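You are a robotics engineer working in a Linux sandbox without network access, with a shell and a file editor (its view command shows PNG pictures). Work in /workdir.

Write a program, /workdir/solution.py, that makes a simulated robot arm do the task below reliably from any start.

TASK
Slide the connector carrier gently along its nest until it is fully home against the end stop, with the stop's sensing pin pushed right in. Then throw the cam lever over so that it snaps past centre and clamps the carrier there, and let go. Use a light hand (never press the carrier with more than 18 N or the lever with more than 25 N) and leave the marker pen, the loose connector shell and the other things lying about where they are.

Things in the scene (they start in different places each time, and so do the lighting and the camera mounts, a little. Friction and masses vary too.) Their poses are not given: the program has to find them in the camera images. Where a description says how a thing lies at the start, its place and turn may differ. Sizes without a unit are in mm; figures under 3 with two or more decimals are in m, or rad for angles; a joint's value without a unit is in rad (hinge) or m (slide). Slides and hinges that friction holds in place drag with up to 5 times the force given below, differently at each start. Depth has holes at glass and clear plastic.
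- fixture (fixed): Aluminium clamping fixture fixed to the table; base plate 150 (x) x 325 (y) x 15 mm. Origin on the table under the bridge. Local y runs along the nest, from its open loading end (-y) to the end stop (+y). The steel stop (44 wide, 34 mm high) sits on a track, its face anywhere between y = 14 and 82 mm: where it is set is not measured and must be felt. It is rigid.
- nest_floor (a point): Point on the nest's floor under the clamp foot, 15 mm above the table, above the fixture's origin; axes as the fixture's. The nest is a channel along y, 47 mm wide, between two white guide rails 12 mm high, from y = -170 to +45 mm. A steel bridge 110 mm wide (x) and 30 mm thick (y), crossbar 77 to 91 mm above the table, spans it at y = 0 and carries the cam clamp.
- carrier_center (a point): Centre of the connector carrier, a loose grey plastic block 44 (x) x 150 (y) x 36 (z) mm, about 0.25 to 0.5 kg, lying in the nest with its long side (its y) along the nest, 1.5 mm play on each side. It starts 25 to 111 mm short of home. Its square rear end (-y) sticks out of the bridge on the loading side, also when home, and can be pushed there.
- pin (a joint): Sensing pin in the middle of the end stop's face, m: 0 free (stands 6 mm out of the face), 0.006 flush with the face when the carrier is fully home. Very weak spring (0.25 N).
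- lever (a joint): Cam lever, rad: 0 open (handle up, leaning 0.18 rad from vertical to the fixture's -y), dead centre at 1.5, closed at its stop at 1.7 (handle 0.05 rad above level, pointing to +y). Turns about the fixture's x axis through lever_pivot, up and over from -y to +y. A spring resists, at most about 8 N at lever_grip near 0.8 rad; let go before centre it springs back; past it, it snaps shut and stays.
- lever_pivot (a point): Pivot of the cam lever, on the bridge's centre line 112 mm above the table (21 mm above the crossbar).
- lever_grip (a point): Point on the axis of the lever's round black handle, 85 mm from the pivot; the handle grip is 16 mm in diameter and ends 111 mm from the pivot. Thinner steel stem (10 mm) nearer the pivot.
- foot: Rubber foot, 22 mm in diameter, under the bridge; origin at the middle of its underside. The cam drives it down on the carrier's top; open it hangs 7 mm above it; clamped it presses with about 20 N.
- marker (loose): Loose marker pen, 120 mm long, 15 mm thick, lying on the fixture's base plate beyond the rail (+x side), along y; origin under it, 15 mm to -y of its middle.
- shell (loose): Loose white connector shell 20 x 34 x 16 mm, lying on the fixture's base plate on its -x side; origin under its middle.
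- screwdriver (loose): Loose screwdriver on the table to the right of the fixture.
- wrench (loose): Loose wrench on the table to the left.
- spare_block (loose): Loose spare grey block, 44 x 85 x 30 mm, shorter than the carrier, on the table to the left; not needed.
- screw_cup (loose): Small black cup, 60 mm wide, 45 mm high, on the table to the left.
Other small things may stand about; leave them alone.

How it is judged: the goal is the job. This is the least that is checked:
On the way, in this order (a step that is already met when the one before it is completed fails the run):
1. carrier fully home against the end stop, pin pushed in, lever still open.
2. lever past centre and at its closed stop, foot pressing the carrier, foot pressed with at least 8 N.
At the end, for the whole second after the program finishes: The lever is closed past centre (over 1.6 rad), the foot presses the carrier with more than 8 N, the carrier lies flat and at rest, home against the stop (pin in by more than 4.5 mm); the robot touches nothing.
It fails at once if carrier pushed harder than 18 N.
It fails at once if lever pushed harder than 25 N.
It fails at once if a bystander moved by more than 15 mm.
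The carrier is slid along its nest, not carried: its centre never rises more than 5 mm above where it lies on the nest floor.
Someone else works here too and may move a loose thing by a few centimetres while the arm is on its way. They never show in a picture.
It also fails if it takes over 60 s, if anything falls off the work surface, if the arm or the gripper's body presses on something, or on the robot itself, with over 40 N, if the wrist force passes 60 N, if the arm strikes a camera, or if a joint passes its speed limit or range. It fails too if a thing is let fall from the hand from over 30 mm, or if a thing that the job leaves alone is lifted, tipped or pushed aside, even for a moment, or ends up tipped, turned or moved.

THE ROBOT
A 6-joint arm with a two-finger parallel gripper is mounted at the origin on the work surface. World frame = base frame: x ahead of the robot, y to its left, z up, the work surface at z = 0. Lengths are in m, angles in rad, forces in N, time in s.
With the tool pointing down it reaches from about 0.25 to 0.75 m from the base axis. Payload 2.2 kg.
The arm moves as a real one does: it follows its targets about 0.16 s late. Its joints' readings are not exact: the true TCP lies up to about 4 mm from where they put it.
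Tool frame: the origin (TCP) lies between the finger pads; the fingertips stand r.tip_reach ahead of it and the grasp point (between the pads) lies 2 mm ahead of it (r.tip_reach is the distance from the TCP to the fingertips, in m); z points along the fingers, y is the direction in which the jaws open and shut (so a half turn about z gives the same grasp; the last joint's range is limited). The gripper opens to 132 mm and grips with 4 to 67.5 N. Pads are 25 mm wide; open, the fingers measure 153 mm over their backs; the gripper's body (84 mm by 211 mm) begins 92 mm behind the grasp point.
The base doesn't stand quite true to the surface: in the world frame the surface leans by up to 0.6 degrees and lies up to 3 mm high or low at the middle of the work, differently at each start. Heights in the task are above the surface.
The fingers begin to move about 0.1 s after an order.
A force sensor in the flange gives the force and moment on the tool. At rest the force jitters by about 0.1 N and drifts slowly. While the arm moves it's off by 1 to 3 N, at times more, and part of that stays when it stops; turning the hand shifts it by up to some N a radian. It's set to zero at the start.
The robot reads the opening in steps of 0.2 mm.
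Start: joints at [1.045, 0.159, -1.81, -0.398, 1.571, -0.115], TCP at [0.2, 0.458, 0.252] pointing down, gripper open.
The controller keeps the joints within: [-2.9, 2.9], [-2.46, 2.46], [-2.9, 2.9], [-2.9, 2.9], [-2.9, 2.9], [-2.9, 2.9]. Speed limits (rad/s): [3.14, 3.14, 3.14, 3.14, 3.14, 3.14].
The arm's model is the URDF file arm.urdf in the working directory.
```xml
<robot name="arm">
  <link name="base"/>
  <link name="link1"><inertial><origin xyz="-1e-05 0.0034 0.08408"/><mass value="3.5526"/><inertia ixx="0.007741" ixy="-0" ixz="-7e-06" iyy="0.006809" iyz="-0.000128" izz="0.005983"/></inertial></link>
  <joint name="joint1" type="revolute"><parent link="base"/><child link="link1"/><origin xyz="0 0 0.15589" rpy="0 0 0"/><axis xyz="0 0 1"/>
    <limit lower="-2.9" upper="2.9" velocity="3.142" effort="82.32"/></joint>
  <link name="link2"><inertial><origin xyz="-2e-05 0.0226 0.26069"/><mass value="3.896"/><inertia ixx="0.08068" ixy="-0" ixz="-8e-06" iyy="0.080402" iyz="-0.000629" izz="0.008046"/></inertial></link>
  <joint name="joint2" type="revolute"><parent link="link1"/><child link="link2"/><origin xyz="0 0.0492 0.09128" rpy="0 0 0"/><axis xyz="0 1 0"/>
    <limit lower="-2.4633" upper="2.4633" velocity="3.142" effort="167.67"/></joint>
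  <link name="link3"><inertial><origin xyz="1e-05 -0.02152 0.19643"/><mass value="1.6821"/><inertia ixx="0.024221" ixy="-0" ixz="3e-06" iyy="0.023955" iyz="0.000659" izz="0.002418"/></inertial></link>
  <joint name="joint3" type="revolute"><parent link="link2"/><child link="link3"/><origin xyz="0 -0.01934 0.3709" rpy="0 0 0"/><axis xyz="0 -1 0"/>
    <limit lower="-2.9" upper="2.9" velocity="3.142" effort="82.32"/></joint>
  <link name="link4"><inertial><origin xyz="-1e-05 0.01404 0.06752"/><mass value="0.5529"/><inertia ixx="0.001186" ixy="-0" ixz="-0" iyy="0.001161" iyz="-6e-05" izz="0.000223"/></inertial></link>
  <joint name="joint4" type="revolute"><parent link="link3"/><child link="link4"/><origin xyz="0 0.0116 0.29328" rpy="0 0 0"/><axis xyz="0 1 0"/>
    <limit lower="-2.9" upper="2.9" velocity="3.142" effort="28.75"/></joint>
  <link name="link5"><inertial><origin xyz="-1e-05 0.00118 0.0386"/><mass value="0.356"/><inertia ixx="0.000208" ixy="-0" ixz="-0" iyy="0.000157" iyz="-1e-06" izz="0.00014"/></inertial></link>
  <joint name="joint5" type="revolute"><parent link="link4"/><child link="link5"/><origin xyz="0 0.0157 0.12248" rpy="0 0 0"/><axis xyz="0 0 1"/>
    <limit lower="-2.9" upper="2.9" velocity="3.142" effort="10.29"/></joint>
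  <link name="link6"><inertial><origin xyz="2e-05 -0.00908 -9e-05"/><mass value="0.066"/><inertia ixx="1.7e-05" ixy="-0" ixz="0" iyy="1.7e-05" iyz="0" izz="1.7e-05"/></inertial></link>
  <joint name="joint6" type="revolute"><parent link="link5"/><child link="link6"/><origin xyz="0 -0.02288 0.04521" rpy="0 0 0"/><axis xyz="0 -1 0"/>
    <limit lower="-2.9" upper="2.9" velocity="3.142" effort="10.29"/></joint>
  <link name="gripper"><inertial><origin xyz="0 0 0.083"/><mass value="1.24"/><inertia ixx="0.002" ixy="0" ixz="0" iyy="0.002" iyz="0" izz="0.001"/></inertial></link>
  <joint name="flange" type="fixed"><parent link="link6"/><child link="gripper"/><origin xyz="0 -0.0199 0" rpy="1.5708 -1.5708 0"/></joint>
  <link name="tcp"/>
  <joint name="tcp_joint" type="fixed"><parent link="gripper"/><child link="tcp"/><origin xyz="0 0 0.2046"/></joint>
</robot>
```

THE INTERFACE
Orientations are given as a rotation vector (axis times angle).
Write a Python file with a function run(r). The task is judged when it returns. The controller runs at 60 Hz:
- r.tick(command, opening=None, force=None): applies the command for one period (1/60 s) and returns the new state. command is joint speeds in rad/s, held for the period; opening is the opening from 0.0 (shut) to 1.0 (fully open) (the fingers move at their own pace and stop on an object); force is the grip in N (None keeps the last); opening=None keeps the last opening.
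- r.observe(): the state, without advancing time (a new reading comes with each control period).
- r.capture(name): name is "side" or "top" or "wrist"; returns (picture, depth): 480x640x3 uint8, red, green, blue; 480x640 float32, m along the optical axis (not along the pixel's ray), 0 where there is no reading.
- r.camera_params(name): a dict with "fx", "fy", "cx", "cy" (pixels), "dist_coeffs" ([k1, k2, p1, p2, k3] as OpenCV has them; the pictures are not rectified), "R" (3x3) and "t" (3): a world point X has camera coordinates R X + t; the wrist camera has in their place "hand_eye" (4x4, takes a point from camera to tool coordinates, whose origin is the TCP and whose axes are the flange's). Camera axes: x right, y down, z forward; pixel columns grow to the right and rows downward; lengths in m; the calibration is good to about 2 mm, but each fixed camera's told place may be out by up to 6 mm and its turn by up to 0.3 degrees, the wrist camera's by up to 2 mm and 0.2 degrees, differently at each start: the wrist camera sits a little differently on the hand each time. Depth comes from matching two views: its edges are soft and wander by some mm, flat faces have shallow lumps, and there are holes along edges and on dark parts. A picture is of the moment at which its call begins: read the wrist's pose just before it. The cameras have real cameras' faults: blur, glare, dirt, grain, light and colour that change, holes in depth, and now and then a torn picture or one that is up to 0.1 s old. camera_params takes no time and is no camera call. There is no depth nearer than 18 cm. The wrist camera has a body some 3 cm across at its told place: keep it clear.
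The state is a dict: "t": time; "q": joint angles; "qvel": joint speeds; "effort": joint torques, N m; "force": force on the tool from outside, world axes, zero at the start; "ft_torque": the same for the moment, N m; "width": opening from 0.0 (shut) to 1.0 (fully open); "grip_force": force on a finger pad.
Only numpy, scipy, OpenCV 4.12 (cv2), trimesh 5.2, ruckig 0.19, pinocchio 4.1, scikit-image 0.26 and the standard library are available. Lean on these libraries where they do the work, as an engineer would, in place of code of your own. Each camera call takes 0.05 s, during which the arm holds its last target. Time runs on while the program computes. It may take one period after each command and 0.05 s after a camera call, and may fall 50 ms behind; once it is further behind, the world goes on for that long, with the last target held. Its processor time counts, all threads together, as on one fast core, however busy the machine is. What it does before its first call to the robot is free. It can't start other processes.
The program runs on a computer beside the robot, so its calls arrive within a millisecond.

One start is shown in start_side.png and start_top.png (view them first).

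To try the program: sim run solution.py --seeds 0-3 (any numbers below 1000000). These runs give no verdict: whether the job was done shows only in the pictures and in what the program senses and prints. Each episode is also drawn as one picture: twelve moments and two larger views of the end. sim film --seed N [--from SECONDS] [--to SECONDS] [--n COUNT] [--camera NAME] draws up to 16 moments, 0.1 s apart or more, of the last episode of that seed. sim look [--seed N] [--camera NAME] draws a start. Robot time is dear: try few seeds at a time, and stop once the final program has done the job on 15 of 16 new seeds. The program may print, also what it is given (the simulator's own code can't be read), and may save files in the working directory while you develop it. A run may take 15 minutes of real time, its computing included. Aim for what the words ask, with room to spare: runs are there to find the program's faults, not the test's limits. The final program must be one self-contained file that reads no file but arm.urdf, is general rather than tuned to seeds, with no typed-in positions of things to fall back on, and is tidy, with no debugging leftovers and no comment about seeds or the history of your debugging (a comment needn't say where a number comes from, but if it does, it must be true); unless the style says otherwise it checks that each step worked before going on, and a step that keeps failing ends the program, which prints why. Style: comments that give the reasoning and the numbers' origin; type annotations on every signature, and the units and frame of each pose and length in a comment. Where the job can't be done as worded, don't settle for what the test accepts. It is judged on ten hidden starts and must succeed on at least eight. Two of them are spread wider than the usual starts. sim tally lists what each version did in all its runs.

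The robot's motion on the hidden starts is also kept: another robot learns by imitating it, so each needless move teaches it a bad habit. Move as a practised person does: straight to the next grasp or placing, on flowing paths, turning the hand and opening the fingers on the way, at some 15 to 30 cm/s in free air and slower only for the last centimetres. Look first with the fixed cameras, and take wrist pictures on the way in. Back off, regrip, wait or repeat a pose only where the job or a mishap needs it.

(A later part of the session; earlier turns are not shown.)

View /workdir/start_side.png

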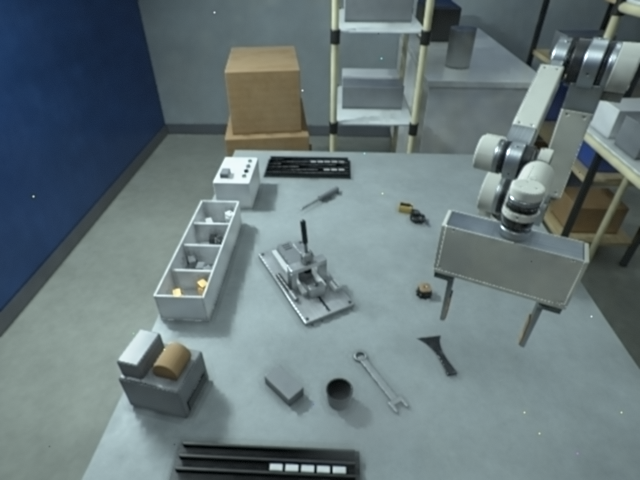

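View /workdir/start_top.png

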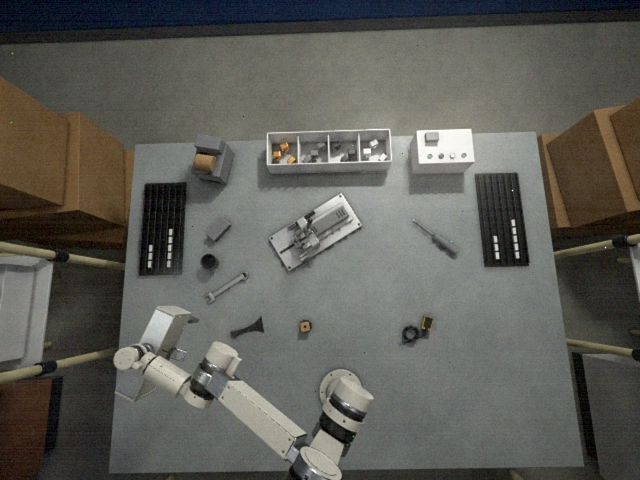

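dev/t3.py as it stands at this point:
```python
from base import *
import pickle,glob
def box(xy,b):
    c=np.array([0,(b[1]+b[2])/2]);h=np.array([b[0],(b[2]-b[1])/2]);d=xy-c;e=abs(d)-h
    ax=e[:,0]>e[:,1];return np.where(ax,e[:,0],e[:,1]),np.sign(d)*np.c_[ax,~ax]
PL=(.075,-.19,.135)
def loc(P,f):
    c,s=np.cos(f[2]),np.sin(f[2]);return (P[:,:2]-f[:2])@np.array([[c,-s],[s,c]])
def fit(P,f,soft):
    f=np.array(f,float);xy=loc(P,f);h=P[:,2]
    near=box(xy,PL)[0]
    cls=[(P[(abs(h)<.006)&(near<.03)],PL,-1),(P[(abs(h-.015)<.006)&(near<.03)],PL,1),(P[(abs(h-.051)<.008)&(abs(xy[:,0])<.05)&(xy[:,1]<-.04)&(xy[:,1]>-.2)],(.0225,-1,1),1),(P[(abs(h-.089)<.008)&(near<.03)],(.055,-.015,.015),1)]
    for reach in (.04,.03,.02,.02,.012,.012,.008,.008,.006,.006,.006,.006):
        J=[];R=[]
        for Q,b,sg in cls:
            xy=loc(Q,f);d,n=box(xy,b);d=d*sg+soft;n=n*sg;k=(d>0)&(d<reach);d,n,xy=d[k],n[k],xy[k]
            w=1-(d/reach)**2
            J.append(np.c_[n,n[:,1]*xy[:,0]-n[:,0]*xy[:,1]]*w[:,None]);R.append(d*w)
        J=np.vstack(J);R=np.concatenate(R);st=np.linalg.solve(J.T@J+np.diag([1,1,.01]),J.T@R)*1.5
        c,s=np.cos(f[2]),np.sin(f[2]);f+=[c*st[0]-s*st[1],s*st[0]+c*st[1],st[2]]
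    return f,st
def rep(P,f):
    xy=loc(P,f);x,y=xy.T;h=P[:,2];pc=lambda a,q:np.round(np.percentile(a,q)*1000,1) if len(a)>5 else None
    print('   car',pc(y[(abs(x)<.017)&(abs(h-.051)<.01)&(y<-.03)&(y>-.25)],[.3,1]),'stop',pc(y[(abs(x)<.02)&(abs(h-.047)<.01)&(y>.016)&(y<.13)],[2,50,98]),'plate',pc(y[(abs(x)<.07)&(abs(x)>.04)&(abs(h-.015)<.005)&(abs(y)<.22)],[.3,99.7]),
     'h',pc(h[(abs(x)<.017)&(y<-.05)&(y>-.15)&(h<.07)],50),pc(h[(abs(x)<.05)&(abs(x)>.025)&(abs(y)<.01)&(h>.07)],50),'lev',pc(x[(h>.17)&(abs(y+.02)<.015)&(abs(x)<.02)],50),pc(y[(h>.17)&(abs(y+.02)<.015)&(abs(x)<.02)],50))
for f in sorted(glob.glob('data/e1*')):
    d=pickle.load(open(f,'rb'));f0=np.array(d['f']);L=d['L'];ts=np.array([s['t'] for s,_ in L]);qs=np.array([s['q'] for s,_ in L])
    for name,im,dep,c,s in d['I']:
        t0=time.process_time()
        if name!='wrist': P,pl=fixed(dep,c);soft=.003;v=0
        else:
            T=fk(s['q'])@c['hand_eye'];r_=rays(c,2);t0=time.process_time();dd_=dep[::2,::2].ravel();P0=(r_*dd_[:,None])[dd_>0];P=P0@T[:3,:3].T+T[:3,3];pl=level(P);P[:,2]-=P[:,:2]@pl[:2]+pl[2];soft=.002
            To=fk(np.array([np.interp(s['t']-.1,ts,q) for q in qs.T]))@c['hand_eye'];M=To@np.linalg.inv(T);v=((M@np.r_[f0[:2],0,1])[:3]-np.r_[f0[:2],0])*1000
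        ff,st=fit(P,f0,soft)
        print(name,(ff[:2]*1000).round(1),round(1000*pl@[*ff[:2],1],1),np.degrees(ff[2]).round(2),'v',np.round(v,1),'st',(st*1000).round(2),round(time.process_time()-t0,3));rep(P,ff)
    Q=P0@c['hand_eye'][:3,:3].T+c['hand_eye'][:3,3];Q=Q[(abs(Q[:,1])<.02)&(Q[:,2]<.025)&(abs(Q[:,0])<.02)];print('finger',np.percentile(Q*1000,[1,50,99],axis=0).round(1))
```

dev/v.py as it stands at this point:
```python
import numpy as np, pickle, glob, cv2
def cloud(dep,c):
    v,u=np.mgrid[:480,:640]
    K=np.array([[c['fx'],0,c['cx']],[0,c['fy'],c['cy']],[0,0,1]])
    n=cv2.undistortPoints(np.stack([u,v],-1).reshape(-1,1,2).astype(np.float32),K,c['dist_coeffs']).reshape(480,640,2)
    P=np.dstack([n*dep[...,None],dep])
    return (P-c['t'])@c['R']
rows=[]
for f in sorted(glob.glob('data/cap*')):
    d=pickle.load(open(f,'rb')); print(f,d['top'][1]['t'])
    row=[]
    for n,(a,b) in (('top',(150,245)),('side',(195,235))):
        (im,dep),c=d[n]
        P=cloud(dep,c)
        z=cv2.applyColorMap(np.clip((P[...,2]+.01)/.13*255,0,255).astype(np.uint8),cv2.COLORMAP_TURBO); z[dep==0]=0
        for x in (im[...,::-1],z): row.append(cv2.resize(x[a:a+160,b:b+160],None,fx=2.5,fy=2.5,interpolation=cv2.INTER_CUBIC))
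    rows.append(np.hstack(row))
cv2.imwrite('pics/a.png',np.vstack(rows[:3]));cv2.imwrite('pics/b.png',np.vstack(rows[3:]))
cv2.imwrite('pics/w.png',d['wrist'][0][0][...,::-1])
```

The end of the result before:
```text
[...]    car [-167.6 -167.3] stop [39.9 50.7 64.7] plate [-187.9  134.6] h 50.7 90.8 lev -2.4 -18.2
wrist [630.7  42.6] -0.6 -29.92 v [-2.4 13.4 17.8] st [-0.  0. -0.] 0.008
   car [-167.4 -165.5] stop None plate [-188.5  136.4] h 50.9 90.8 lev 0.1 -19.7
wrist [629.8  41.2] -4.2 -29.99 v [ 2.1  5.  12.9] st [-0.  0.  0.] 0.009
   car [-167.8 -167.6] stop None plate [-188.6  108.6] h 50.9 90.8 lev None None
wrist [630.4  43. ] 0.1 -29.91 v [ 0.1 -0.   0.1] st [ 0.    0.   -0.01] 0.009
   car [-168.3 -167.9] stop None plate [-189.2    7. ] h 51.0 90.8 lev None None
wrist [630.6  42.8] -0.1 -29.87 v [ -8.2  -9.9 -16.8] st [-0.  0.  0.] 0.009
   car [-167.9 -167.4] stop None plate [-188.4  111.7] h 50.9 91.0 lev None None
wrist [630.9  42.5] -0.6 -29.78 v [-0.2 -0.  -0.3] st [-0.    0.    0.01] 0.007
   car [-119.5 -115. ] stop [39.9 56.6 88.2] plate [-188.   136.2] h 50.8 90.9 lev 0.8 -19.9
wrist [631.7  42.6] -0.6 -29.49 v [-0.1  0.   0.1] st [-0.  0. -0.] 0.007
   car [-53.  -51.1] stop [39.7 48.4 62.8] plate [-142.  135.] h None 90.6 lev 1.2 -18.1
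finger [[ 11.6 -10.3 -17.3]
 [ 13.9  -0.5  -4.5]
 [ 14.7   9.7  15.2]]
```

```bash
cd /workdir; cat > dev/t4.py <<'E'
src=open('dev/t3.py').read().split("for f in sorted")[0];exec(src)
rows=[]
for f in sorted(glob.glob('data/e1*')):
    d=pickle.load(open(f,'rb'));f0=np.array(d['f']);col=[]
    for k in (0,1,3,4,10):
        name,im,dep,c,s=d['I'][k]
        if name!='wrist': P,pl=fixed(dep,c);soft=.003
        else:
            T=fk(s['q'])@c['hand_eye'];dd_=dep.ravel();P=(rays(c,1)*dd_[:,None])[dd_>0]@T[:3,:3].T+T[:3,3];pl=level(P);P[:,2]-=P[:,:2]@pl[:2]+pl[2];soft=.002
        ff,_=fit(P,f0,soft);xy=loc(P,ff);k=abs(xy[:,0])<.019
        I=np.full((280,900,3),255,np.uint8)
        for g in range(-60,121,10): cv2.line(I,((g+60)*5,0),((g+60)*5,279),(200,200,200) if g%50 else (0,0,255))
        for y,h in zip(xy[k,1],P[k,2]): cv2.circle(I,(int((y+.06)*5000),int(275-h*2000)),1,(0,0,0),-1)
        col.append(I)
    rows.append(np.vstack(col))
cv2.imwrite('pics/a.png',np.hstack(rows))
E
python3 dev/t4.py
```

View /workdir/pics/a.png

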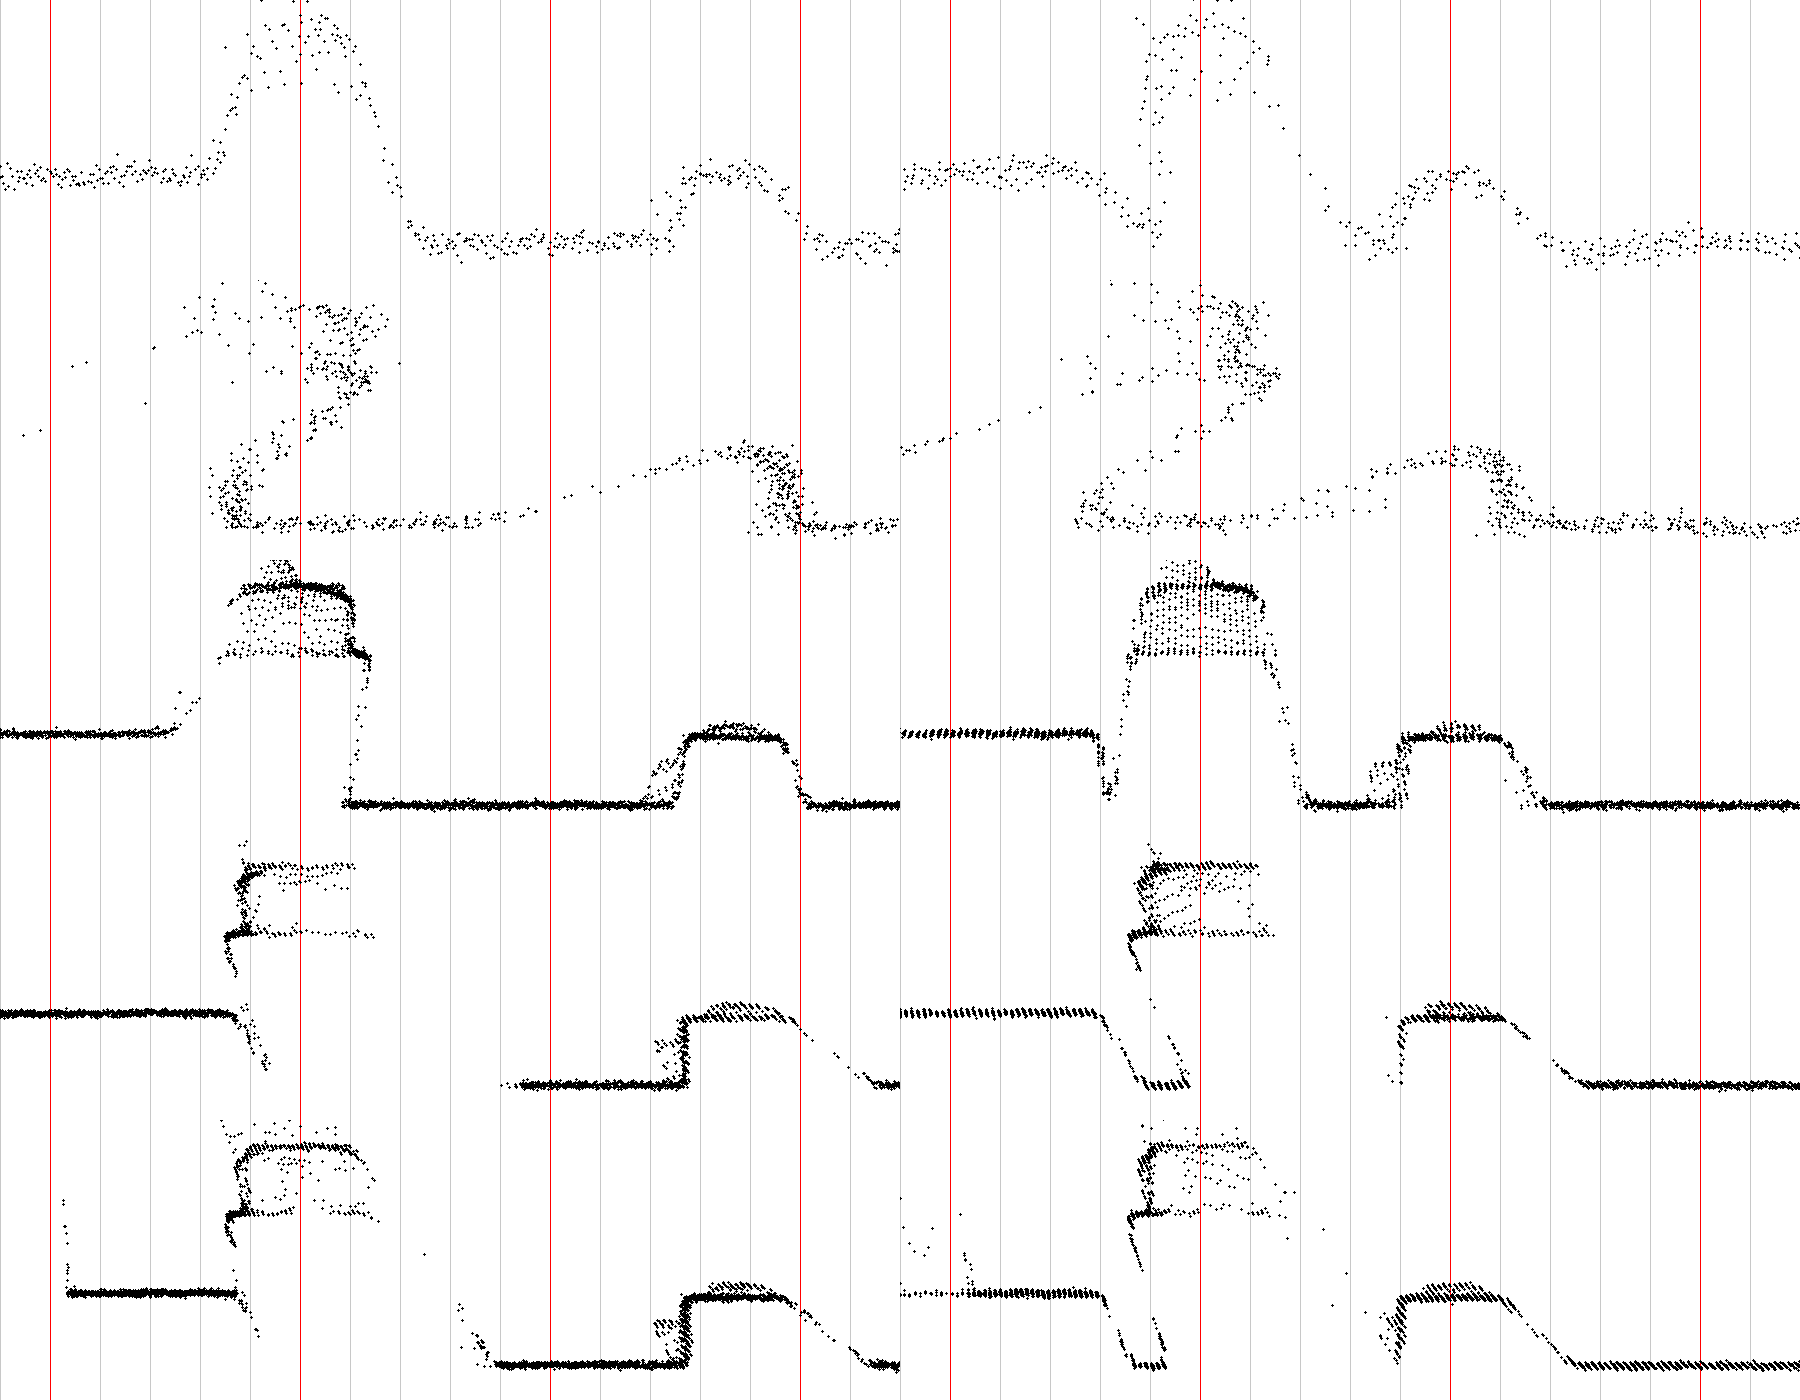

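```bash
cd /workdir; cat > solution.py <<'E'
"""Push the connector carrier home against its stop, then throw the cam lever.

Both are done with the shut fingers, by the "nose": the fingertips' edge on the
camera's side. Nothing is gripped, so nothing can be lifted or dropped.

Units are m, rad, s and N throughout. Frames:
  world    the robot's base frame.
  fixture  origin on the table under the bridge, y along the nest towards the
           stop, z normal to the table.
A hand pose is (x, y, z, turn, tilt): the nose's place, the hand's turn about z
(0: camera facing +y) and its lean back from upright, in the frame named.
"""
from __future__ import annotations

from dataclasses import dataclass
from pathlib import Path
from typing import Any, Callable

import cv2
import numpy as np
import pinocchio as pin
from scipy.interpolate import BSpline

Array = np.ndarray

# ---- Robot (from the task's text) -------------------------------------------
DT = 1 / 60
LAG = 0.16                  # the arm follows its targets this late
CAPTURE_TIME = 0.05         # the target is held this long during a camera call
MAX_PICTURE_AGE = 0.1
HALF_PAD = 0.0125           # tool x from the TCP to the nose
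MAX_JOINT_SPEED = 2.5       # 80 % of the limit
JOINT_RANGE = np.array([2.9, 2.46, 2.9, 2.9, 2.9, 2.9]) - 0.03

# ---- Fixture, in its own frame (from the task's text unless noted) ----------
# Outlines are (half width in x, lowest y, highest y).
PLATE = (0.075, -0.189, 0.136)   # the ends' y were measured in wrist depth pictures
BRIDGE = (0.055, -0.015, 0.015)
CARRIER_LANE = (0.0225, -1.0, 1.0)  # the carrier may be anywhere along it
PLATE_Z, STOP_Z, CARRIER_Z, BRIDGE_Z, PIVOT_Z = 0.015, 0.049, 0.051, 0.091, 0.112
CARRIER_LENGTH = 0.150
STOP_TRACK = (0.014, 0.082)      # y range of the stop's face
STOP_THICKNESS = 0.022           # measured in wrist depth pictures
HANDLE_LEAN = 0.18               # the open handle's lean from upright towards -y
HANDLE_RADIUS = 0.008

# ---- Motion, in the fixture frame -------------------------------------------
AIR_SPEED = 0.28
TOUCH_SPEED = 0.03          # for meeting things that give way: carrier and handle
SLIDE_SPEED = 0.07
CREEP_SPEED = 0.007         # for meeting the rigid stop: about 1 mm is run on in the lag
CREEP_LENGTH = 0.005        # creep from this far before where the stop was seen
THROW_SPEED = 0.11
ACCELERATION = 0.5
PUSH_Z = 0.036              # near the middle of the carrier's rear face (15 to 51 mm)
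PUSH_TILT = 0.38            # keeps the hand's body and camera 30 mm behind the open lever
OVER_LEVER_Z = 0.265        # the open handle ends 221 mm above the table
THROW_RADIUS = 0.090        # on the grip, 21 mm from its end
THROW_ANGLES = (1.63, 1.68)  # first and second try: past centre (1.5), short of the stop (1.7)

# ---- Forces -----------------------------------------------------------------
BUMP_FORCE = 10.0           # in free air; the sensor alone is off by 1 to 3 N
HOME_FORCES = (6.0, 10.0)   # first and second try: above sliding drag, well under 18 N
LEVER_FORCE = 19.0          # the spring takes about 8 N; the limit is 25 N
HOME_TOLERANCE = 0.007      # the felt and the seen stop must agree this well


class StepFailed(Exception):
    """A step did not work and cannot be put right."""


def rot_z(angle: float) -> Array:
    """Rotation matrix about z."""
    return pin.rpy.rpyToMatrix(0.0, 0.0, float(angle))


def wrap(angle: float) -> float:
    """The same angle within +-pi."""
    return (angle + np.pi) % (2 * np.pi) - np.pi


# =============================================================================
# Seeing. Depth only: the colour pictures can be burnt out, and all is grey.
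# =============================================================================
class Camera:
    """Turns one camera's depth pictures into points, using every `stride`-th pixel."""

    def __init__(self, r: Any, name: str, stride: int) -> None:
        self.r, self.name, self.stride = r, name, stride
        self.params = p = r.camera_params(name)
        matrix = np.array([[p["fx"], 0, p["cx"]], [0, p["fy"], p["cy"]], [0, 0, 1]])
        rows, cols = np.mgrid[:480:stride, :640:stride]
        pixels = np.dstack([cols, rows]).reshape(-1, 1, 2).astype(np.float32)
        flat = cv2.undistortPoints(pixels, matrix, np.asarray(p["dist_coeffs"], float))
        self.rays = cv2.convertPointsToHomogeneous(flat).reshape(-1, 3)

    def cloud(self, tool: Array | None = None) -> Array:
        """Take a picture; points (n, 3) in the world. `tool`: 4x4 TCP pose, for the wrist."""
        depth = self.r.capture(self.name)[1][::self.stride, ::self.stride].ravel()
        points = (self.rays * depth[:, None])[depth > 0]
        if tool is None:
            return (points - self.params["t"]) @ self.params["R"]
        pose = tool @ self.params["hand_eye"]
        return points @ pose[:3, :3].T + pose[:3, 3]


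def level(points: Array) -> tuple[Array, Array] | None:
    """Fit the table, z = a x + b y + c, to world points of which most lie on it.

    Returns the points with z replaced by height above the table, and (a, b, c).
    """
    if len(points) < 1000:
        return None
    some = points[::len(points) // 1000]
    basis = np.c_[some[:, :2], np.ones(len(some))]
    # Things only stand above the table, so a low quantile starts on it.
    plane = np.array([0.0, 0.0, np.quantile(some[:, 2], 0.25)])
    for band in (0.010, 0.007, 0.005, 0.005):
        on_table = np.abs(basis @ plane - some[:, 2]) < band
        plane = np.linalg.lstsq(basis[on_table], some[on_table, 2], rcond=None)[0]
    heights = points[:, 2] - points[:, :2] @ plane[:2] - plane[2]
    return np.c_[points[:, :2], heights], plane


def to_fixture(points: Array, place: Array) -> Array:
    """Levelled world points (n, 3) in the frame of a fixture at `place` (world x, y, yaw)."""
    return (points - [place[0], place[1], 0.0]) @ rot_z(place[2])


def outside(points: Array, outline: tuple[float, float, float]) -> tuple[Array, Array]:
    """How far fixture-frame points lie outside an outline (< 0: inside), and the edge's normal."""
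    half_width, low, high = outline
    offset = points[:, :2] - [0.0, (low + high) / 2]
    excess = np.abs(offset) - [half_width, (high - low) / 2]
    sideways = excess[:, 0] > excess[:, 1]
    return np.maximum(excess[:, 0], excess[:, 1]), np.sign(offset) * np.c_[sideways, ~sideways]


class FixtureFinder:
    """Searches the arm's whole reach for the fixture, by matching a height map at all turns."""

    CELL = 0.008
    CORNER = np.array([0.1, -0.6])   # world x, y of the map's first cell
    SHAPE = (110, 150)
    HALF = 28                        # cells from a template's middle to its edge
    # Height bands of the table, the plate with its rails, the carrier, and bridge with lever.
    BANDS = ((-0.010, 0.008), (0.009, 0.035), (0.040, 0.062), (0.075, 0.240))
    MIN_SCORE = 0.78                 # the fixture scores about 0.95, wrong turns about 0.7

    def __init__(self) -> None:
        cells = np.mgrid[-self.HALF:self.HALF + 1, -self.HALF:self.HALF + 1, 0:1]
        grid = cells.reshape(3, -1).T * self.CELL
        self.templates = []
        for yaw in np.radians(np.arange(-180, 180, 8)):
            local = grid @ rot_z(yaw)
            x, y = np.abs(local[:, 0]), local[:, 1]
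            off_plate = outside(local, PLATE)[0]
            parts = ((off_plate > 0) & (off_plate < 0.02),
                     (off_plate < 0) & (x > 0.024) & (np.abs(y) > 0.02),
                     (x < 0.022) & (y > -0.13) & (y < -0.05),
                     outside(local, BRIDGE)[0] < 0)
            weights = np.stack([part / part.sum() / len(parts) for part in parts], -1)
            self.templates.append((yaw, weights.reshape(*cells.shape[1:3], -1).astype(np.float32)))

    def find(self, clouds: list[Array]) -> Array | None:
        """Rough place (world x, y, yaw) of the fixture in levelled clouds."""
        seen = np.zeros((*self.SHAPE, len(self.BANDS)), np.float32)
        for points in clouds:
            cell = np.floor((points[:, :2] - self.CORNER) / self.CELL).astype(int)
            on_map = ((cell >= 0) & (cell < self.SHAPE)).all(1)
            top = np.full(self.SHAPE, -1.0)
            np.maximum.at(top, tuple(cell[on_map].T), points[on_map, 2])
            for band, (low, high) in enumerate(self.BANDS):
                seen[(top > low) & (top < high), band] = 1
        best, place = self.MIN_SCORE, None
        for yaw, template in self.templates:
            _, score, _, (col, row) = cv2.minMaxLoc(cv2.matchTemplate(seen, template, cv2.TM_CCORR))
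            if score > best:
                middle = np.array([row, col]) + self.HALF + 0.5
                best, place = score, np.r_[self.CORNER + middle * self.CELL, yaw]
        return place


def fit_fixture(points: Array, place: Array) -> Array | None:
    """Refine `place` (world x, y, yaw), up to 3 cm off, on levelled points; None if it fits badly.

    Points at the plate's, carrier's and bridge's heights must lie inside those parts'
    outlines, and table points outside the plate's. Holes in the depth then cost nothing.
    """
    local = to_fixture(points, place)
    x, y, z = local.T
    near = outside(local, PLATE)[0] < 0.035
    in_nest = (np.abs(x) < 0.05) & (y < -0.04)
    parts = []
    for mask, outline, side in ((np.abs(z) < 0.006, PLATE, -1),
                                (np.abs(z - PLATE_Z) < 0.006, PLATE, 1),
                                ((np.abs(z - CARRIER_Z) < 0.008) & in_nest, CARRIER_LANE, 1),
                                (np.abs(z - BRIDGE_Z + 0.002) < 0.008, BRIDGE, 1)):
        parts.append((points[mask & near], outline, side))
    if len(parts[1][0]) < 200:
        return None
    soft = 0.002    # depth edges are soft, so points this close to an edge press on it too
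    for reach in (0.04, 0.03, 0.02, 0.02, 0.012, 0.012, 0.008, 0.008, 0.006, 0.006, 0.006):
        rows, errors, strays = [], [], 0
        for part, outline, side in parts:
            local = to_fixture(part, place)
            distance, normal = outside(local, outline)
            error = side * distance + soft
            strays += np.count_nonzero(error > reach)
            use = (error > 0) & (error < reach)
            error, normal, local = error[use], side * normal[use], local[use]
            weight = 1 - (error / reach) ** 2
            lever_arm = normal[:, 1] * local[:, 0] - normal[:, 0] * local[:, 1]
            rows.append(np.c_[normal, lever_arm] * weight[:, None])
            errors.append(error * weight)
        jacobian = np.vstack(rows)
        information = jacobian.T @ jacobian
        # Over-relaxed, since points stop pulling as soon as they are inside.
        step = 1.5 * np.linalg.solve(information + np.diag([1, 1, 0.01]),
                                     jacobian.T @ np.concatenate(errors))
        place = place + rot_z(place[2]) @ step
    edges_seen = min(information[0, 0], information[1, 1]) > 8
    return place if edges_seen and strays < 0.04 * sum(len(p[0]) for p in parts) else None


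def carrier_rear(local: Array) -> float | None:
    """Fixture y of the carrier's rear face in fixture-frame points; None if it is hidden."""
    x, y, z = local.T
    lane = (np.abs(x) < 0.018) & (y > -0.27) & (y < -0.04)
    high = np.sort(y[lane & (np.abs(z - CARRIER_Z) < 0.010)])
    low = np.sort(y[lane & (z < 0.030)])
    if len(high) < 20:
        return None
    # The step lies where the fewest high points are behind it and low points ahead of it.
    rear = high[np.argmin(np.arange(len(high)) - np.searchsorted(low, high))]
    floor_behind = np.count_nonzero((low > rear - 0.025) & (low < rear))
    return float(rear) if floor_behind >= 10 else None


def stop_face(local: Array, rear: float) -> float | None:
    """Fixture y of the stop's face in fixture-frame points, given the carrier's rear y.

    The bridge can hide the face, so it is taken from the stop's far edge. A hole in the
    depth then errs towards the carrier, which only makes the creep longer.
    """
    x, y, z = local.T
    first = max(BRIDGE[2], rear + CARRIER_LENGTH) + 0.003
    top = np.sort(y[(np.abs(x) < 0.019) & (np.abs(z - STOP_Z - 0.001) < 0.006)
                    & (y > first) & (y < STOP_TRACK[1] + STOP_THICKNESS + 0.015)])
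    if len(top) < 20:
        return None
    ends = np.searchsorted(top, top + STOP_THICKNESS)
    start = int(np.argmax(ends - np.arange(len(top))))
    if ends[start] - start < 20:
        return None
    # The 90 % quantile of points spread over the top lies a tenth short of its far edge.
    return float(np.quantile(top[start:ends[start]], 0.9) - 0.9 * STOP_THICKNESS)


class Scene:
    """What is known of the fixture, the carrier and the stop, gathered over all pictures."""

    # Standard errors of (x, y, z, yaw) from one picture, after the calibration's told limits.
    FIXED_ERROR = np.array([0.007, 0.007, 0.006, 0.02])
    WRIST_ERROR = np.array([0.0015, 0.0015, 0.001, 0.008])

    def __init__(self, place: Array, slope: Array) -> None:
        """`place`: rough world (x, y, yaw) of the fixture; `slope`: the table's dz/dx, dz/dy."""
        self.frame = np.array([place[0], place[1], 0.0, place[2]])  # world x, y, z, yaw
        self.covariance = np.diag((4 * self.FIXED_ERROR) ** 2)
        self.lean = pin.exp3(np.array([slope[1], -slope[0], 0.0]))
        self.rear: float | None = None      # fixture y of the carrier's rear face
        self.faces: list[float] = []        # fixture y of the stop's face, one per picture
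        self.wrist_pictures = 0

    def add(self, cloud: Array, error: Array, drift: Array | None = None) -> Array | None:
        """Take in a world cloud; returns it in the fixture frame, or None if it was no good.

        `drift` (world x, y, z, yaw) is how far off the fixture would seem in the oldest
        possible picture from the moving hand. The age is unknown, so the picture counts
        for little along that direction.
        """
        levelled = level(cloud[np.abs(cloud[:, :2] - self.frame[:2]).max(1) < 0.3])
        if levelled is None:
            return None
        points, plane = levelled
        place = fit_fixture(points, self.frame[[0, 1, 3]])
        if place is None:
            return None
        surprise = np.r_[place[:2], plane @ np.r_[place[:2], 1.0], place[2]] - self.frame
        noise = np.diag(error ** 2)
        if drift is not None:
            noise = noise + np.outer(drift, drift) / 4
        weight = np.linalg.inv(self.covariance + noise)
        if surprise @ weight @ surprise > 40:
            return None
        gain = self.covariance @ weight
        self.frame = self.frame + gain @ surprise
        self.covariance = self.covariance - gain @ self.covariance
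        return to_fixture(points, place)

    def read_nest(self, local: Array) -> None:
        """Update carrier and stop. The newest sight of the carrier counts: it may be moved."""
        rear = carrier_rear(local)
        if rear is not None:
            self.rear = rear
        face = None if self.rear is None else stop_face(local, self.rear)
        if face is not None:
            self.faces.append(face)

    def home_range(self) -> tuple[float, float]:
        """Lowest and highest fixture y at which the carrier's rear face may be when home."""
        low, high = (np.median(self.faces),) * 2 if self.faces else STOP_TRACK
        return low - CARRIER_LENGTH, high - CARRIER_LENGTH


def survey(r: Any, finder: FixtureFinder) -> Scene:
    """Find the fixture, carrier and stop with the fixed cameras."""
    cameras = Camera(r, "top", 1), Camera(r, "side", 2)
    for _ in range(4):
        clouds = [camera.cloud() for camera in cameras]
        # Keep to the arm's reach, and drop the floor beyond the table's edge.
        clouds = [c[(np.abs(c[:, 0] - 0.55) < 0.4) & (np.abs(c[:, 1]) < 0.55) & (c[:, 2] > -0.04)]
                  for c in clouds]
        tables = [table for table in map(level, clouds) if table is not None]
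        place = finder.find([points for points, _ in tables])
        if place is None:
            continue
        scene = Scene(place, np.mean([plane[:2] for _, plane in tables], axis=0))
        from_top, _ = [scene.add(cloud, Scene.FIXED_ERROR) for cloud in clouds]
        if from_top is None:
            from_top = to_fixture(tables[0][0], scene.frame[[0, 1, 3]])
        scene.read_nest(from_top)
        if scene.rear is not None:
            return scene
    raise StepFailed("the fixed cameras do not show the fixture with the carrier in it")


# =============================================================================
# Moving
# =============================================================================
class Kinematics:
    """The arm's model."""

    def __init__(self) -> None:
        urdf = Path("arm.urdf")
        self.model = pin.buildModelFromUrdf(str(urdf if urdf.exists() else "/workdir/arm.urdf"))
        self.data = self.model.createData()
        self.tcp = self.model.getFrameId("tcp")

    def tool(self, q: Array) -> Array:
        """4x4 pose of the TCP in the world."""
        pin.framesForwardKinematics(self.model, self.data, q)
        return self.data.oMf[self.tcp].homogeneous.copy()

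    def solve(self, position: Array, rotation: Array, q: Array) -> Array:
        """Joint angles near `q` that put the TCP at a world position and rotation."""
        for _ in range(3):
            tool = self.tool(q)
            error = np.r_[position - tool[:3, 3], pin.log3(rotation @ tool[:3, :3].T)]
            jacobian = pin.computeFrameJacobian(self.model, self.data, q, self.tcp,
                                                pin.LOCAL_WORLD_ALIGNED)
            q = q + np.linalg.solve(jacobian.T @ jacobian + 1e-5 * np.eye(6), jacobian.T @ error)
        return q


@dataclass
class Via:
    """A control point of a path: a hand pose in the fixture frame and the speed near it."""

    x: float
    y: float
    z: float
    speed: float
    tilt: float = PUSH_TILT
    turn: float = 0.0
    follow: float = 0.0     # 1: shifts along y with later sightings of the carrier


def plan(vias: list[Via], start_speed: float = 0.0, end_speed: float = 0.0,
         degree: int = 3) -> Array:
    """A B-spline on the vias, as one row (x, y, z, turn, tilt, follow) per control period."""
    control = np.array([[v.x, v.y, v.z, v.turn, v.tilt, v.follow, v.speed] for v in vias])
    degree = min(degree, len(vias) - 1)
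    knots = np.r_[np.zeros(degree), np.linspace(0, 1, len(vias) - degree + 1), np.ones(degree)]
    curve = BSpline(knots, control, degree)(np.linspace(0, 1, 301))
    chords = np.diff(curve[:, :3], axis=0)
    steps = np.linalg.norm(chords, axis=1) + 1e-9
    arc = np.r_[0.0, np.cumsum(steps)]
    # Slow down for bends, then limit the acceleration along the path both ways.
    bend = np.linalg.norm(np.diff(chords / steps[:, None], axis=0), axis=1) / steps[1:] + 1e-6
    limit = np.minimum(curve[:, -1], np.r_[start_speed, np.sqrt(ACCELERATION / bend), end_speed])
    speed = np.sqrt((limit ** 2 + 2 * ACCELERATION * np.abs(arc[:, None] - arc)).min(1))
    times = np.r_[0.0, np.cumsum(2 * steps / (speed[1:] + speed[:-1]))]
    # Round off the acceleration's steps over 0.2 s, running on at the end speeds meanwhile.
    window = np.hanning(13)
    clock = np.arange(-12 * DT, times[-1] + 13 * DT, DT)
    progress = (np.interp(clock, times, arc) + start_speed * np.minimum(clock, 0)
                + end_speed * np.maximum(clock - times[-1], 0))
    progress = np.convolve(progress, window / window.sum(), "valid")
    progress = progress[(progress > 1e-5) & (progress < arc[-1] + 1e-9)]
    return np.column_stack([np.interp(progress, arc, column) for column in curve.T[:-1]])


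class Hand:
    """Steers the nose in the fixture frame, and looks with the wrist camera on the way."""

    DOWN = np.array([[0.0, 1, 0], [1, 0, 0], [0, 0, -1]])   # tool axes at turn = tilt = 0
    LOOK_PERIOD = 0.4
    BLEND_TIME = 0.1    # of each of two lags through which new sightings ease into the path

    def __init__(self, r: Any, kinematics: Kinematics, scene: Scene) -> None:
        self.r, self.kinematics, self.scene = r, kinematics, scene
        self.camera = Camera(r, "wrist", 2)
        self.nose = np.array([HALF_PAD, 0.0, r.tip_reach])  # in the tool frame
        self.history = [r.observe()]
        self.q_target = self.history[-1]["q"].copy()
        self.blend = np.tile(np.r_[scene.frame, scene.rear], (2, 1))
        self.target = self.pose()       # hand pose last ordered, fixture frame

    def axes(self) -> tuple[Array, Array]:
        """World origin and rotation of the fixture frame that the hand steers by."""
        return self.blend[1, :3], self.scene.lean @ rot_z(self.blend[1, 3])

    def pose(self) -> Array:
        """Measured hand pose in the fixture frame."""
        origin, axes = self.axes()
        tool = self.kinematics.tool(self.history[-1]["q"])
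        tilt, _, turn = pin.rpy.matrixToRpy(axes.T @ tool[:3, :3] @ self.DOWN)
        return np.r_[(tool[:3, :3] @ self.nose + tool[:3, 3] - origin) @ axes, turn, tilt]

    def here(self, speed: float) -> Via:
        """The last ordered pose, as the start of a path."""
        x, y, z, turn, tilt = self.target
        return Via(x, y, z, speed, tilt, turn)

    def force(self, ticks: int = 2) -> Array:
        """Force on the hand in the fixture's axes, averaged over the last ticks."""
        return np.mean([s["force"] for s in self.history[-ticks:]], axis=0) @ self.axes()[1]

    def order(self, pose: Array) -> None:
        """Order a hand pose in the fixture frame for one period, fingers shut."""
        origin, axes = self.axes()
        rotation = axes @ pin.rpy.rpyToMatrix(pose[4], 0.0, pose[3]) @ self.DOWN
        q = self.kinematics.solve(origin + axes @ pose[:3] - rotation @ self.nose, rotation,
                                  self.q_target)
        speeds = (q - self.q_target) / DT
        if (np.abs(q) > JOINT_RANGE).any():
            raise StepFailed("the fixture lies outside the joints' range")
        speeds /= max(1.0, np.abs(speeds).max() / MAX_JOINT_SPEED)
        self.q_target = self.q_target + speeds * DT
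        self.target = pose
        self.history.append(self.r.tick(speeds, opening=0.0, force=20.0))

    def settle(self, duration: float) -> None:
        """Hold the target while the arm catches up with it."""
        for _ in range(round(duration / DT)):
            self.order(self.target)

    def look(self) -> Array | None:
        """Take a wrist picture into the scene; returns its points in the fixture frame."""
        state = self.r.observe()
        tool = self.kinematics.tool(state["q"])
        old = min(self.history[-12:], key=lambda s: abs(state["t"] - s["t"] - MAX_PICTURE_AGE))
        moved = tool @ np.linalg.inv(self.kinematics.tool(old["q"]))
        origin = self.scene.frame[:3]
        drift = np.r_[moved[:3, :3] @ origin + moved[:3, 3] - origin, pin.log3(moved[:3, :3])[2]]
        local = self.scene.add(self.camera.cloud(tool), Scene.WRIST_ERROR, drift)
        self.scene.wrist_pictures += local is not None
        return local

    def follow(self, path: Array, halt: Callable[[], bool],
               watch: Callable[[Array], bool] | None = None) -> bool:
        """Run along a planned path; False if `halt` ended it early.

        Wrist pictures are taken while `watch` holds for the measured hand pose.
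        """
        planned_rear = self.scene.rear
        self.blend[:, 4] = planned_rear
        index, next_look = 0, 0.0
        held = round(CAPTURE_TIME / DT)
        while index < len(path):
            now = self.history[-1]["t"]
            looking = watch is not None and now >= next_look and watch(self.pose())
            # The target stands still during a picture: leading it by half the gap evens that out.
            row = path[min(index + (held + 1) // 2 * looking, len(path) - 1)]
            self.blend[0] += DT / self.BLEND_TIME * (
                np.r_[self.scene.frame, self.scene.rear] - self.blend[0])
            self.blend[1] += DT / self.BLEND_TIME * (self.blend[0] - self.blend[1])
            pose = row[:5].copy()
            pose[1] += row[5] * (self.blend[1, 4] - planned_rear)
            self.order(pose)
            if halt():
                return False
            index += 1
            if looking:
                local = self.look()
                if local is not None:
                    self.scene.read_nest(local)
                index += held
                next_look = now + self.LOOK_PERIOD
        return True

    def bumped(self) -> bool:
        """Whether the hand has met something where there should be air."""
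        return bool(np.linalg.norm(self.force()) > BUMP_FORCE)


# =============================================================================
# The job. All places below are in the fixture frame.
# =============================================================================
def nest_in_view(pose: Array) -> bool:
    """Whether the wrist camera sees the fixture, with the fingers still above the carrier."""
    return abs(pose[0]) < 0.2 and pose[1] < 0.0 and pose[2] > 0.085


def reach_behind_carrier(hand: Hand) -> None:
    """Swing over the lever and down behind the carrier, ending on the move towards it."""
    scene, start = hand.scene, hand.here(AIR_SPEED)
    lead_in = [Via(0.65 * start.x, 0.65 * start.y - 0.03, OVER_LEVER_Z, AIR_SPEED,
                   0.2 * PUSH_TILT, 0.7 * start.turn),
               Via(0.12 * start.x, -0.09, OVER_LEVER_Z + 0.015, AIR_SPEED,
                   0.8 * PUSH_TILT, 0.1 * start.turn)]
    for _ in range(3):
        rear = scene.rear
        vias = [hand.here(AIR_SPEED), *lead_in,
                Via(0, rear - 0.035, 0.170, 0.20, follow=1),
                Via(0, rear - 0.035, 0.075, 0.10, follow=1),
                Via(0, rear - 0.028, PUSH_Z, 0.06, follow=1),
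                Via(0, rear - 0.016, PUSH_Z, 0.04, follow=1),
                Via(0, rear - 0.008, PUSH_Z, TOUCH_SPEED, follow=1)]
        arrived = hand.follow(plan(vias, end_speed=TOUCH_SPEED), hand.bumped, nest_in_view)
        if arrived and scene.wrist_pictures:
            return
        # Rise from where the hand really is, which also takes any load off, and look again.
        hand.target = hand.pose()
        x, y, z = hand.target[:3]
        hand.follow(plan([hand.here(0.1), Via(x, y - 0.01, max(z + 0.03, 0.2), 0.2)]),
                    lambda: False, nest_in_view)
        lead_in = []
    raise StepFailed("cannot get behind the carrier: the way is blocked or the wrist camera blind")


def push_carrier_home(hand: Hand) -> None:
    """Slide the carrier until it is felt to stand against the stop, where the stop was seen."""
    nearest, farthest = hand.scene.home_range()
    zero = hand.force(30)   # the sensor's offset, from the last half second in free air
    y = hand.target[1]
    creep_from = max(nearest - CREEP_LENGTH, y + 0.002)
    end = Via(0, farthest + HOME_TOLERANCE + 0.004, PUSH_Z, CREEP_SPEED)
    vias = [hand.here(TOUCH_SPEED)]
    if creep_from - y > 0.035:      # long enough to speed up once the carrier has been met
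        vias += [Via(0, y + 0.012, PUSH_Z, TOUCH_SPEED), Via(0, y + 0.022, PUSH_Z, SLIDE_SPEED),
                 Via(0, creep_from - 0.010, PUSH_Z, SLIDE_SPEED)]
    else:
        vias += [Via(0, max(creep_from - 0.004, y + 0.001), PUSH_Z, TOUCH_SPEED)]
    path = plan([*vias, Via(0, creep_from, PUSH_Z, CREEP_SPEED), end],
                TOUCH_SPEED, CREEP_SPEED, degree=1)
    for limit in HOME_FORCES:
        if hand.follow(path, lambda: (zero - hand.force())[1] > limit):
            raise StepFailed("the carrier met no stop where one should be")
        felt = hand.pose()[1]
        if felt > nearest - HOME_TOLERANCE:
            print(f"carrier home: stop felt at y = {1000 * (felt + CARRIER_LENGTH):.1f} mm, "
                  f"seen at {1000 * (nearest + CARRIER_LENGTH):.1f} mm")
            return
        # Held up early: ease off, then creep on a little more firmly.
        hand.target[1] = felt - 0.002
        hand.settle(2 * LAG)
        path = plan([hand.here(CREEP_SPEED), end], end_speed=CREEP_SPEED)
    raise StepFailed(f"the carrier sticks {1000 * (nearest - felt):.0f} mm short of the stop")


def on_handle(angle: float, speed: float, gap: float = 0.0) -> Via:
    """The nose on the back of the handle at a lever angle, or `gap` behind it.

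    The hand rolls upright as the lever goes over, so the nose stays the only contact.
    """
    along = np.array([np.sin(angle - HANDLE_LEAN), np.cos(angle - HANDLE_LEAN)])
    behind = np.array([-along[1], along[0]])
    y, z = THROW_RADIUS * along + (HANDLE_RADIUS + gap) * behind
    return Via(0, y, PIVOT_Z + z, speed, PUSH_TILT * (1 - angle / THROW_ANGLES[-1]))


def lever_is_closed(hand: Hand) -> bool:
    """Whether the wrist camera shows the handle lying level, pointing to +y."""
    for _ in range(3):
        local = hand.look()
        if local is not None:
            x, y, z = local.T
            handle = (np.abs(x) < 0.012) & (y > 0.05) & (y < 0.115)
            # The closed handle's top is about 12 mm above the pivot; at centre it is 29 mm.
            heights = z[handle & (z > PIVOT_Z - 0.01) & (z < PIVOT_Z + 0.05)]
            if len(heights) >= 10 and np.median(heights) < PIVOT_Z + 0.018:
                return True
        hand.settle(0.1)
    return False


def throw_lever(hand: Hand) -> None:
    """Leave the carrier, sweep the handle past centre, lift off and see that it stayed."""
    # Straight back first: rising while still pressing would lift the carrier's end.
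    y = hand.target[1]
    lead_in = [Via(0, y - 0.007, PUSH_Z, 0.06), Via(0, y - 0.012, PUSH_Z + 0.004, 0.10),
               Via(0, y - 0.008, 0.09, 0.25), Via(0, -0.070, 0.17, 0.25)]
    for last_angle in THROW_ANGLES:
        zero = hand.force(1) * 0
        sweep = [on_handle(angle, THROW_SPEED) for angle in np.linspace(0, last_angle, 12)[1:]]
        sweep[-1].speed = TOUCH_SPEED
        vias = [hand.here(0.05), *lead_in, on_handle(0, 0.10, 0.025), on_handle(0, 0.05, 0.010),
                on_handle(0, 0.04), *sweep]
        swept = hand.follow(plan(vias), lambda: np.linalg.norm(hand.force() - zero) > LEVER_FORCE)
        if not swept:
            raise StepFailed("the lever will not go over with a light hand")
        hand.settle(0.05)
        _, y, z = hand.target[:3]
        hand.follow(plan([hand.here(0.1), Via(0, y - 0.015, z + 0.06, 0.2, hand.target[4])]),
                    lambda: False)
        hand.settle(LAG)
        if lever_is_closed(hand):
            print("lever closed, hand clear")
            return
        # It sprang back: return over the top of the open handle.
        lead_in = [Via(0, 0.06, OVER_LEVER_Z + 0.02, 0.2, 0.1),
                   Via(0, -0.02, OVER_LEVER_Z + 0.02, 0.2, 0.2),
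                   Via(0, -0.085, OVER_LEVER_Z, 0.2), Via(0, -0.085, 0.2, 0.15)]
    raise StepFailed("the lever does not stay closed")


def run(r: Any) -> None:
    """Do the job; if a step cannot be done, stop and print why."""
    kinematics, finder = Kinematics(), FixtureFinder()
    try:
        hand = Hand(r, kinematics, survey(r, finder))
        reach_behind_carrier(hand)
        push_carrier_home(hand)
        throw_lever(hand)
    except StepFailed as failure:
        print(f"stopped: {failure}")
E
cat > dev/off.py <<'E'
import sys;sys.path.insert(0,'/workdir')
import solution as S, numpy as np, pickle, glob, time
class R:
    tip_reach=.014
    def __init__(s,d): s.d=d
    def camera_params(s,n): return s.d[n][1]
    def capture(s,n): return s.d[n][0]
    def observe(s): return s.d['s']
F=S.FixtureFinder();K=S.Kinematics()
o=S.fit_fixture
def ff(p,pl):
    r=o(p,pl);print('   fit',None if r is None else r.round(4));return r
S.fit_fixture=ff
for f in sorted(glob.glob('data/cap*')):
    t=time.process_time();sc=S.survey(R(pickle.load(open(f,'rb'))),F);print(sc.frame.round(4),sc.rear,sc.faces,time.process_time()-t)
for f in sorted(glob.glob('data/e1*')):
    d=pickle.load(open(f,'rb'));I=d['I'];r=R({n:((im,dep),c) for n,im,dep,c,s in I[:3]});r.d['s']=I[0][4]
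    sc=S.survey(r,F);h=S.Hand(r,K,sc);print(h.target)
    for n,im,dep,c,s in I[2:]:
        r.d['wrist']=((im,dep),c);r.d['s']=s;h.history=[x for x,_ in d['L'] if x['t']<=s['t']];t=time.process_time();l=h.look()
        if l is not None: sc.read_nest(l)
        print(l is not None,sc.frame.round(4),round(sc.rear,4),np.round(sc.faces,4),round(time.process_time()-t,3))
E
OMP_NUM_THREADS=1 OPENBLAS_NUM_THREADS=1 python3 dev/off.py
```

```text
   fit [ 0.5703  0.0596 -0.071 ]
   fit [ 0.5696  0.066  -0.0689]
[ 0.5699  0.0627 -0.0006 -0.07  ] -0.17749118011017087 [0.04112922567264988] 0.191630289
   fit [ 0.5502  0.1069 -0.1763]
   fit [ 0.5511  0.1101 -0.1707]
[ 5.507e-01  1.085e-01 -5.000e-04 -1.746e-01] -0.16599822278190177 [0.06120208452104767] 0.18621324699999997
   fit [0.546  0.1102 0.1705]
   fit [0.5376 0.1115 0.1794]
[0.5418 0.1107 0.0007 0.176 ] -0.1590071881887948 [0.07332686806302925] 0.17233445000000003
   fit [ 0.5596  0.1038 -0.0623]
   fit [ 0.5618  0.0948 -0.0569]
[ 0.5607  0.0993 -0.0019 -0.0599] -0.17555475351750144 [0.04392257325001299] 0.17402157299999998
   fit [ 0.6291  0.0359 -0.5439]
   fit [ 0.633   0.0383 -0.5268]
[ 0.631   0.0373 -0.0021 -0.5339] -0.16766872872047806 [0.03726109743386854] 0.16292007199999992
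   fit [0.6132 0.0719 0.0547]
   fit [0.6164 0.0744 0.0666]
[ 0.6148  0.0732 -0.0015  0.0609] -0.16087998042376508 [0.03773548473190926] 0.17172517100000007
   fit [0.5457 0.1104 0.1732]
   fit [0.5377 0.1102 0.1816]
[-0.26871416  0.41508384  0.23355412 -0.58911723 -0.00727829]
   fit [0.5552 0.097  0.2139]
True [5.413e-01 1.088e-01 5.000e-04 1.872e-01] -0.1592 [0.0726 0.0766] 0.008
   fit [0.5456 0.1031 0.2003]
True [5.410e-01 1.084e-01 4.000e-04 1.896e-01] -0.1592 [0.0726 0.0766 0.075 ] 0.009
   fit [0.5373 0.1109 0.187 ]
True [0.5395 0.1092 0.0006 0.1884] -0.1621 [0.0726 0.0766 0.075  0.0742] 0.01
   fit [0.5423 0.1018 0.1929]
True [0.5388 0.1091 0.0006 0.1887] -0.1599 [0.0726 0.0766 0.075  0.0742] 0.01
   fit [0.5372 0.1102 0.1839]
True [0.5384 0.1095 0.0008 0.1873] -0.1603 [0.0726 0.0766 0.075  0.0742] 0.011
   fit [0.5371 0.1099 0.1872]
True [0.5377 0.11   0.0016 0.1868] -0.1603 [0.0726 0.0766 0.075  0.0742] 0.012
   fit [0.5368 0.1097 0.1912]
True [0.5376 0.1099 0.0017 0.1874] -0.1599 [0.0726 0.0766 0.075  0.0742] 0.012
   fit [0.5374 0.1102 0.1887]
True [0.5375 0.11   0.002  0.1875] -0.1599 [0.0726 0.0766 0.075  0.0742 0.0762] 0.01
   fit [0.5376 0.11   0.1932]
True [0.5375 0.11   0.002  0.1881] -0.1599 [0.0726 0.0766 0.075  0.0742 0.0762 0.0752] 0.009
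   fit [ 0.629   0.036  -0.5417]
   fit [ 0.6334  0.0384 -0.5248]
[-0.58863398  0.15509961  0.23677027  0.12109638  0.00120857]
   fit [ 0.6476  0.0224 -0.5295]
True [ 0.6357  0.0385 -0.003  -0.527 ] -0.1665 [0.0377 0.0384] 0.008
   fit [ 0.632   0.0432 -0.5191]
True [ 0.6355  0.0385 -0.003  -0.5241] -0.1671 [0.0377 0.0384 0.0386] 0.008
   fit [ 0.631   0.0431 -0.5192]
True [ 0.6336  0.0404 -0.003  -0.5225] -0.1672 [0.0377 0.0384 0.0386 0.0388] 0.009
   fit [ 0.6306  0.0424 -0.5229]
True [ 0.6324  0.0414 -0.0027 -0.5224] -0.1673 [0.0377 0.0384 0.0386 0.0388] 0.009
   fit [ 0.6296  0.0408 -0.5231]
True [ 0.6316  0.0418 -0.0025 -0.5225] -0.1676 [0.0377 0.0384 0.0386 0.0388] 0.011
   fit [ 0.6302  0.0424 -0.5227]
True [ 0.6312  0.0424 -0.0018 -0.5224] -0.1673 [0.0377 0.0384 0.0386 0.0388] 0.012
   fit [ 0.6304  0.0424 -0.5215]
True [ 0.631   0.0424 -0.0017 -0.5223] -0.1674 [0.0377 0.0384 0.0386 0.0388] 0.011
   fit [ 0.6309  0.0423 -0.5207]
True [ 0.6309  0.0424 -0.0015 -0.5221] -0.1674 [0.0377 0.0384 0.0386 0.0388] 0.009
   fit [ 0.6315  0.0423 -0.5151]
True [ 0.631   0.0425 -0.0013 -0.5214] -0.1674 [0.0377 0.0384 0.0386 0.0388 0.0389] 0.009
```

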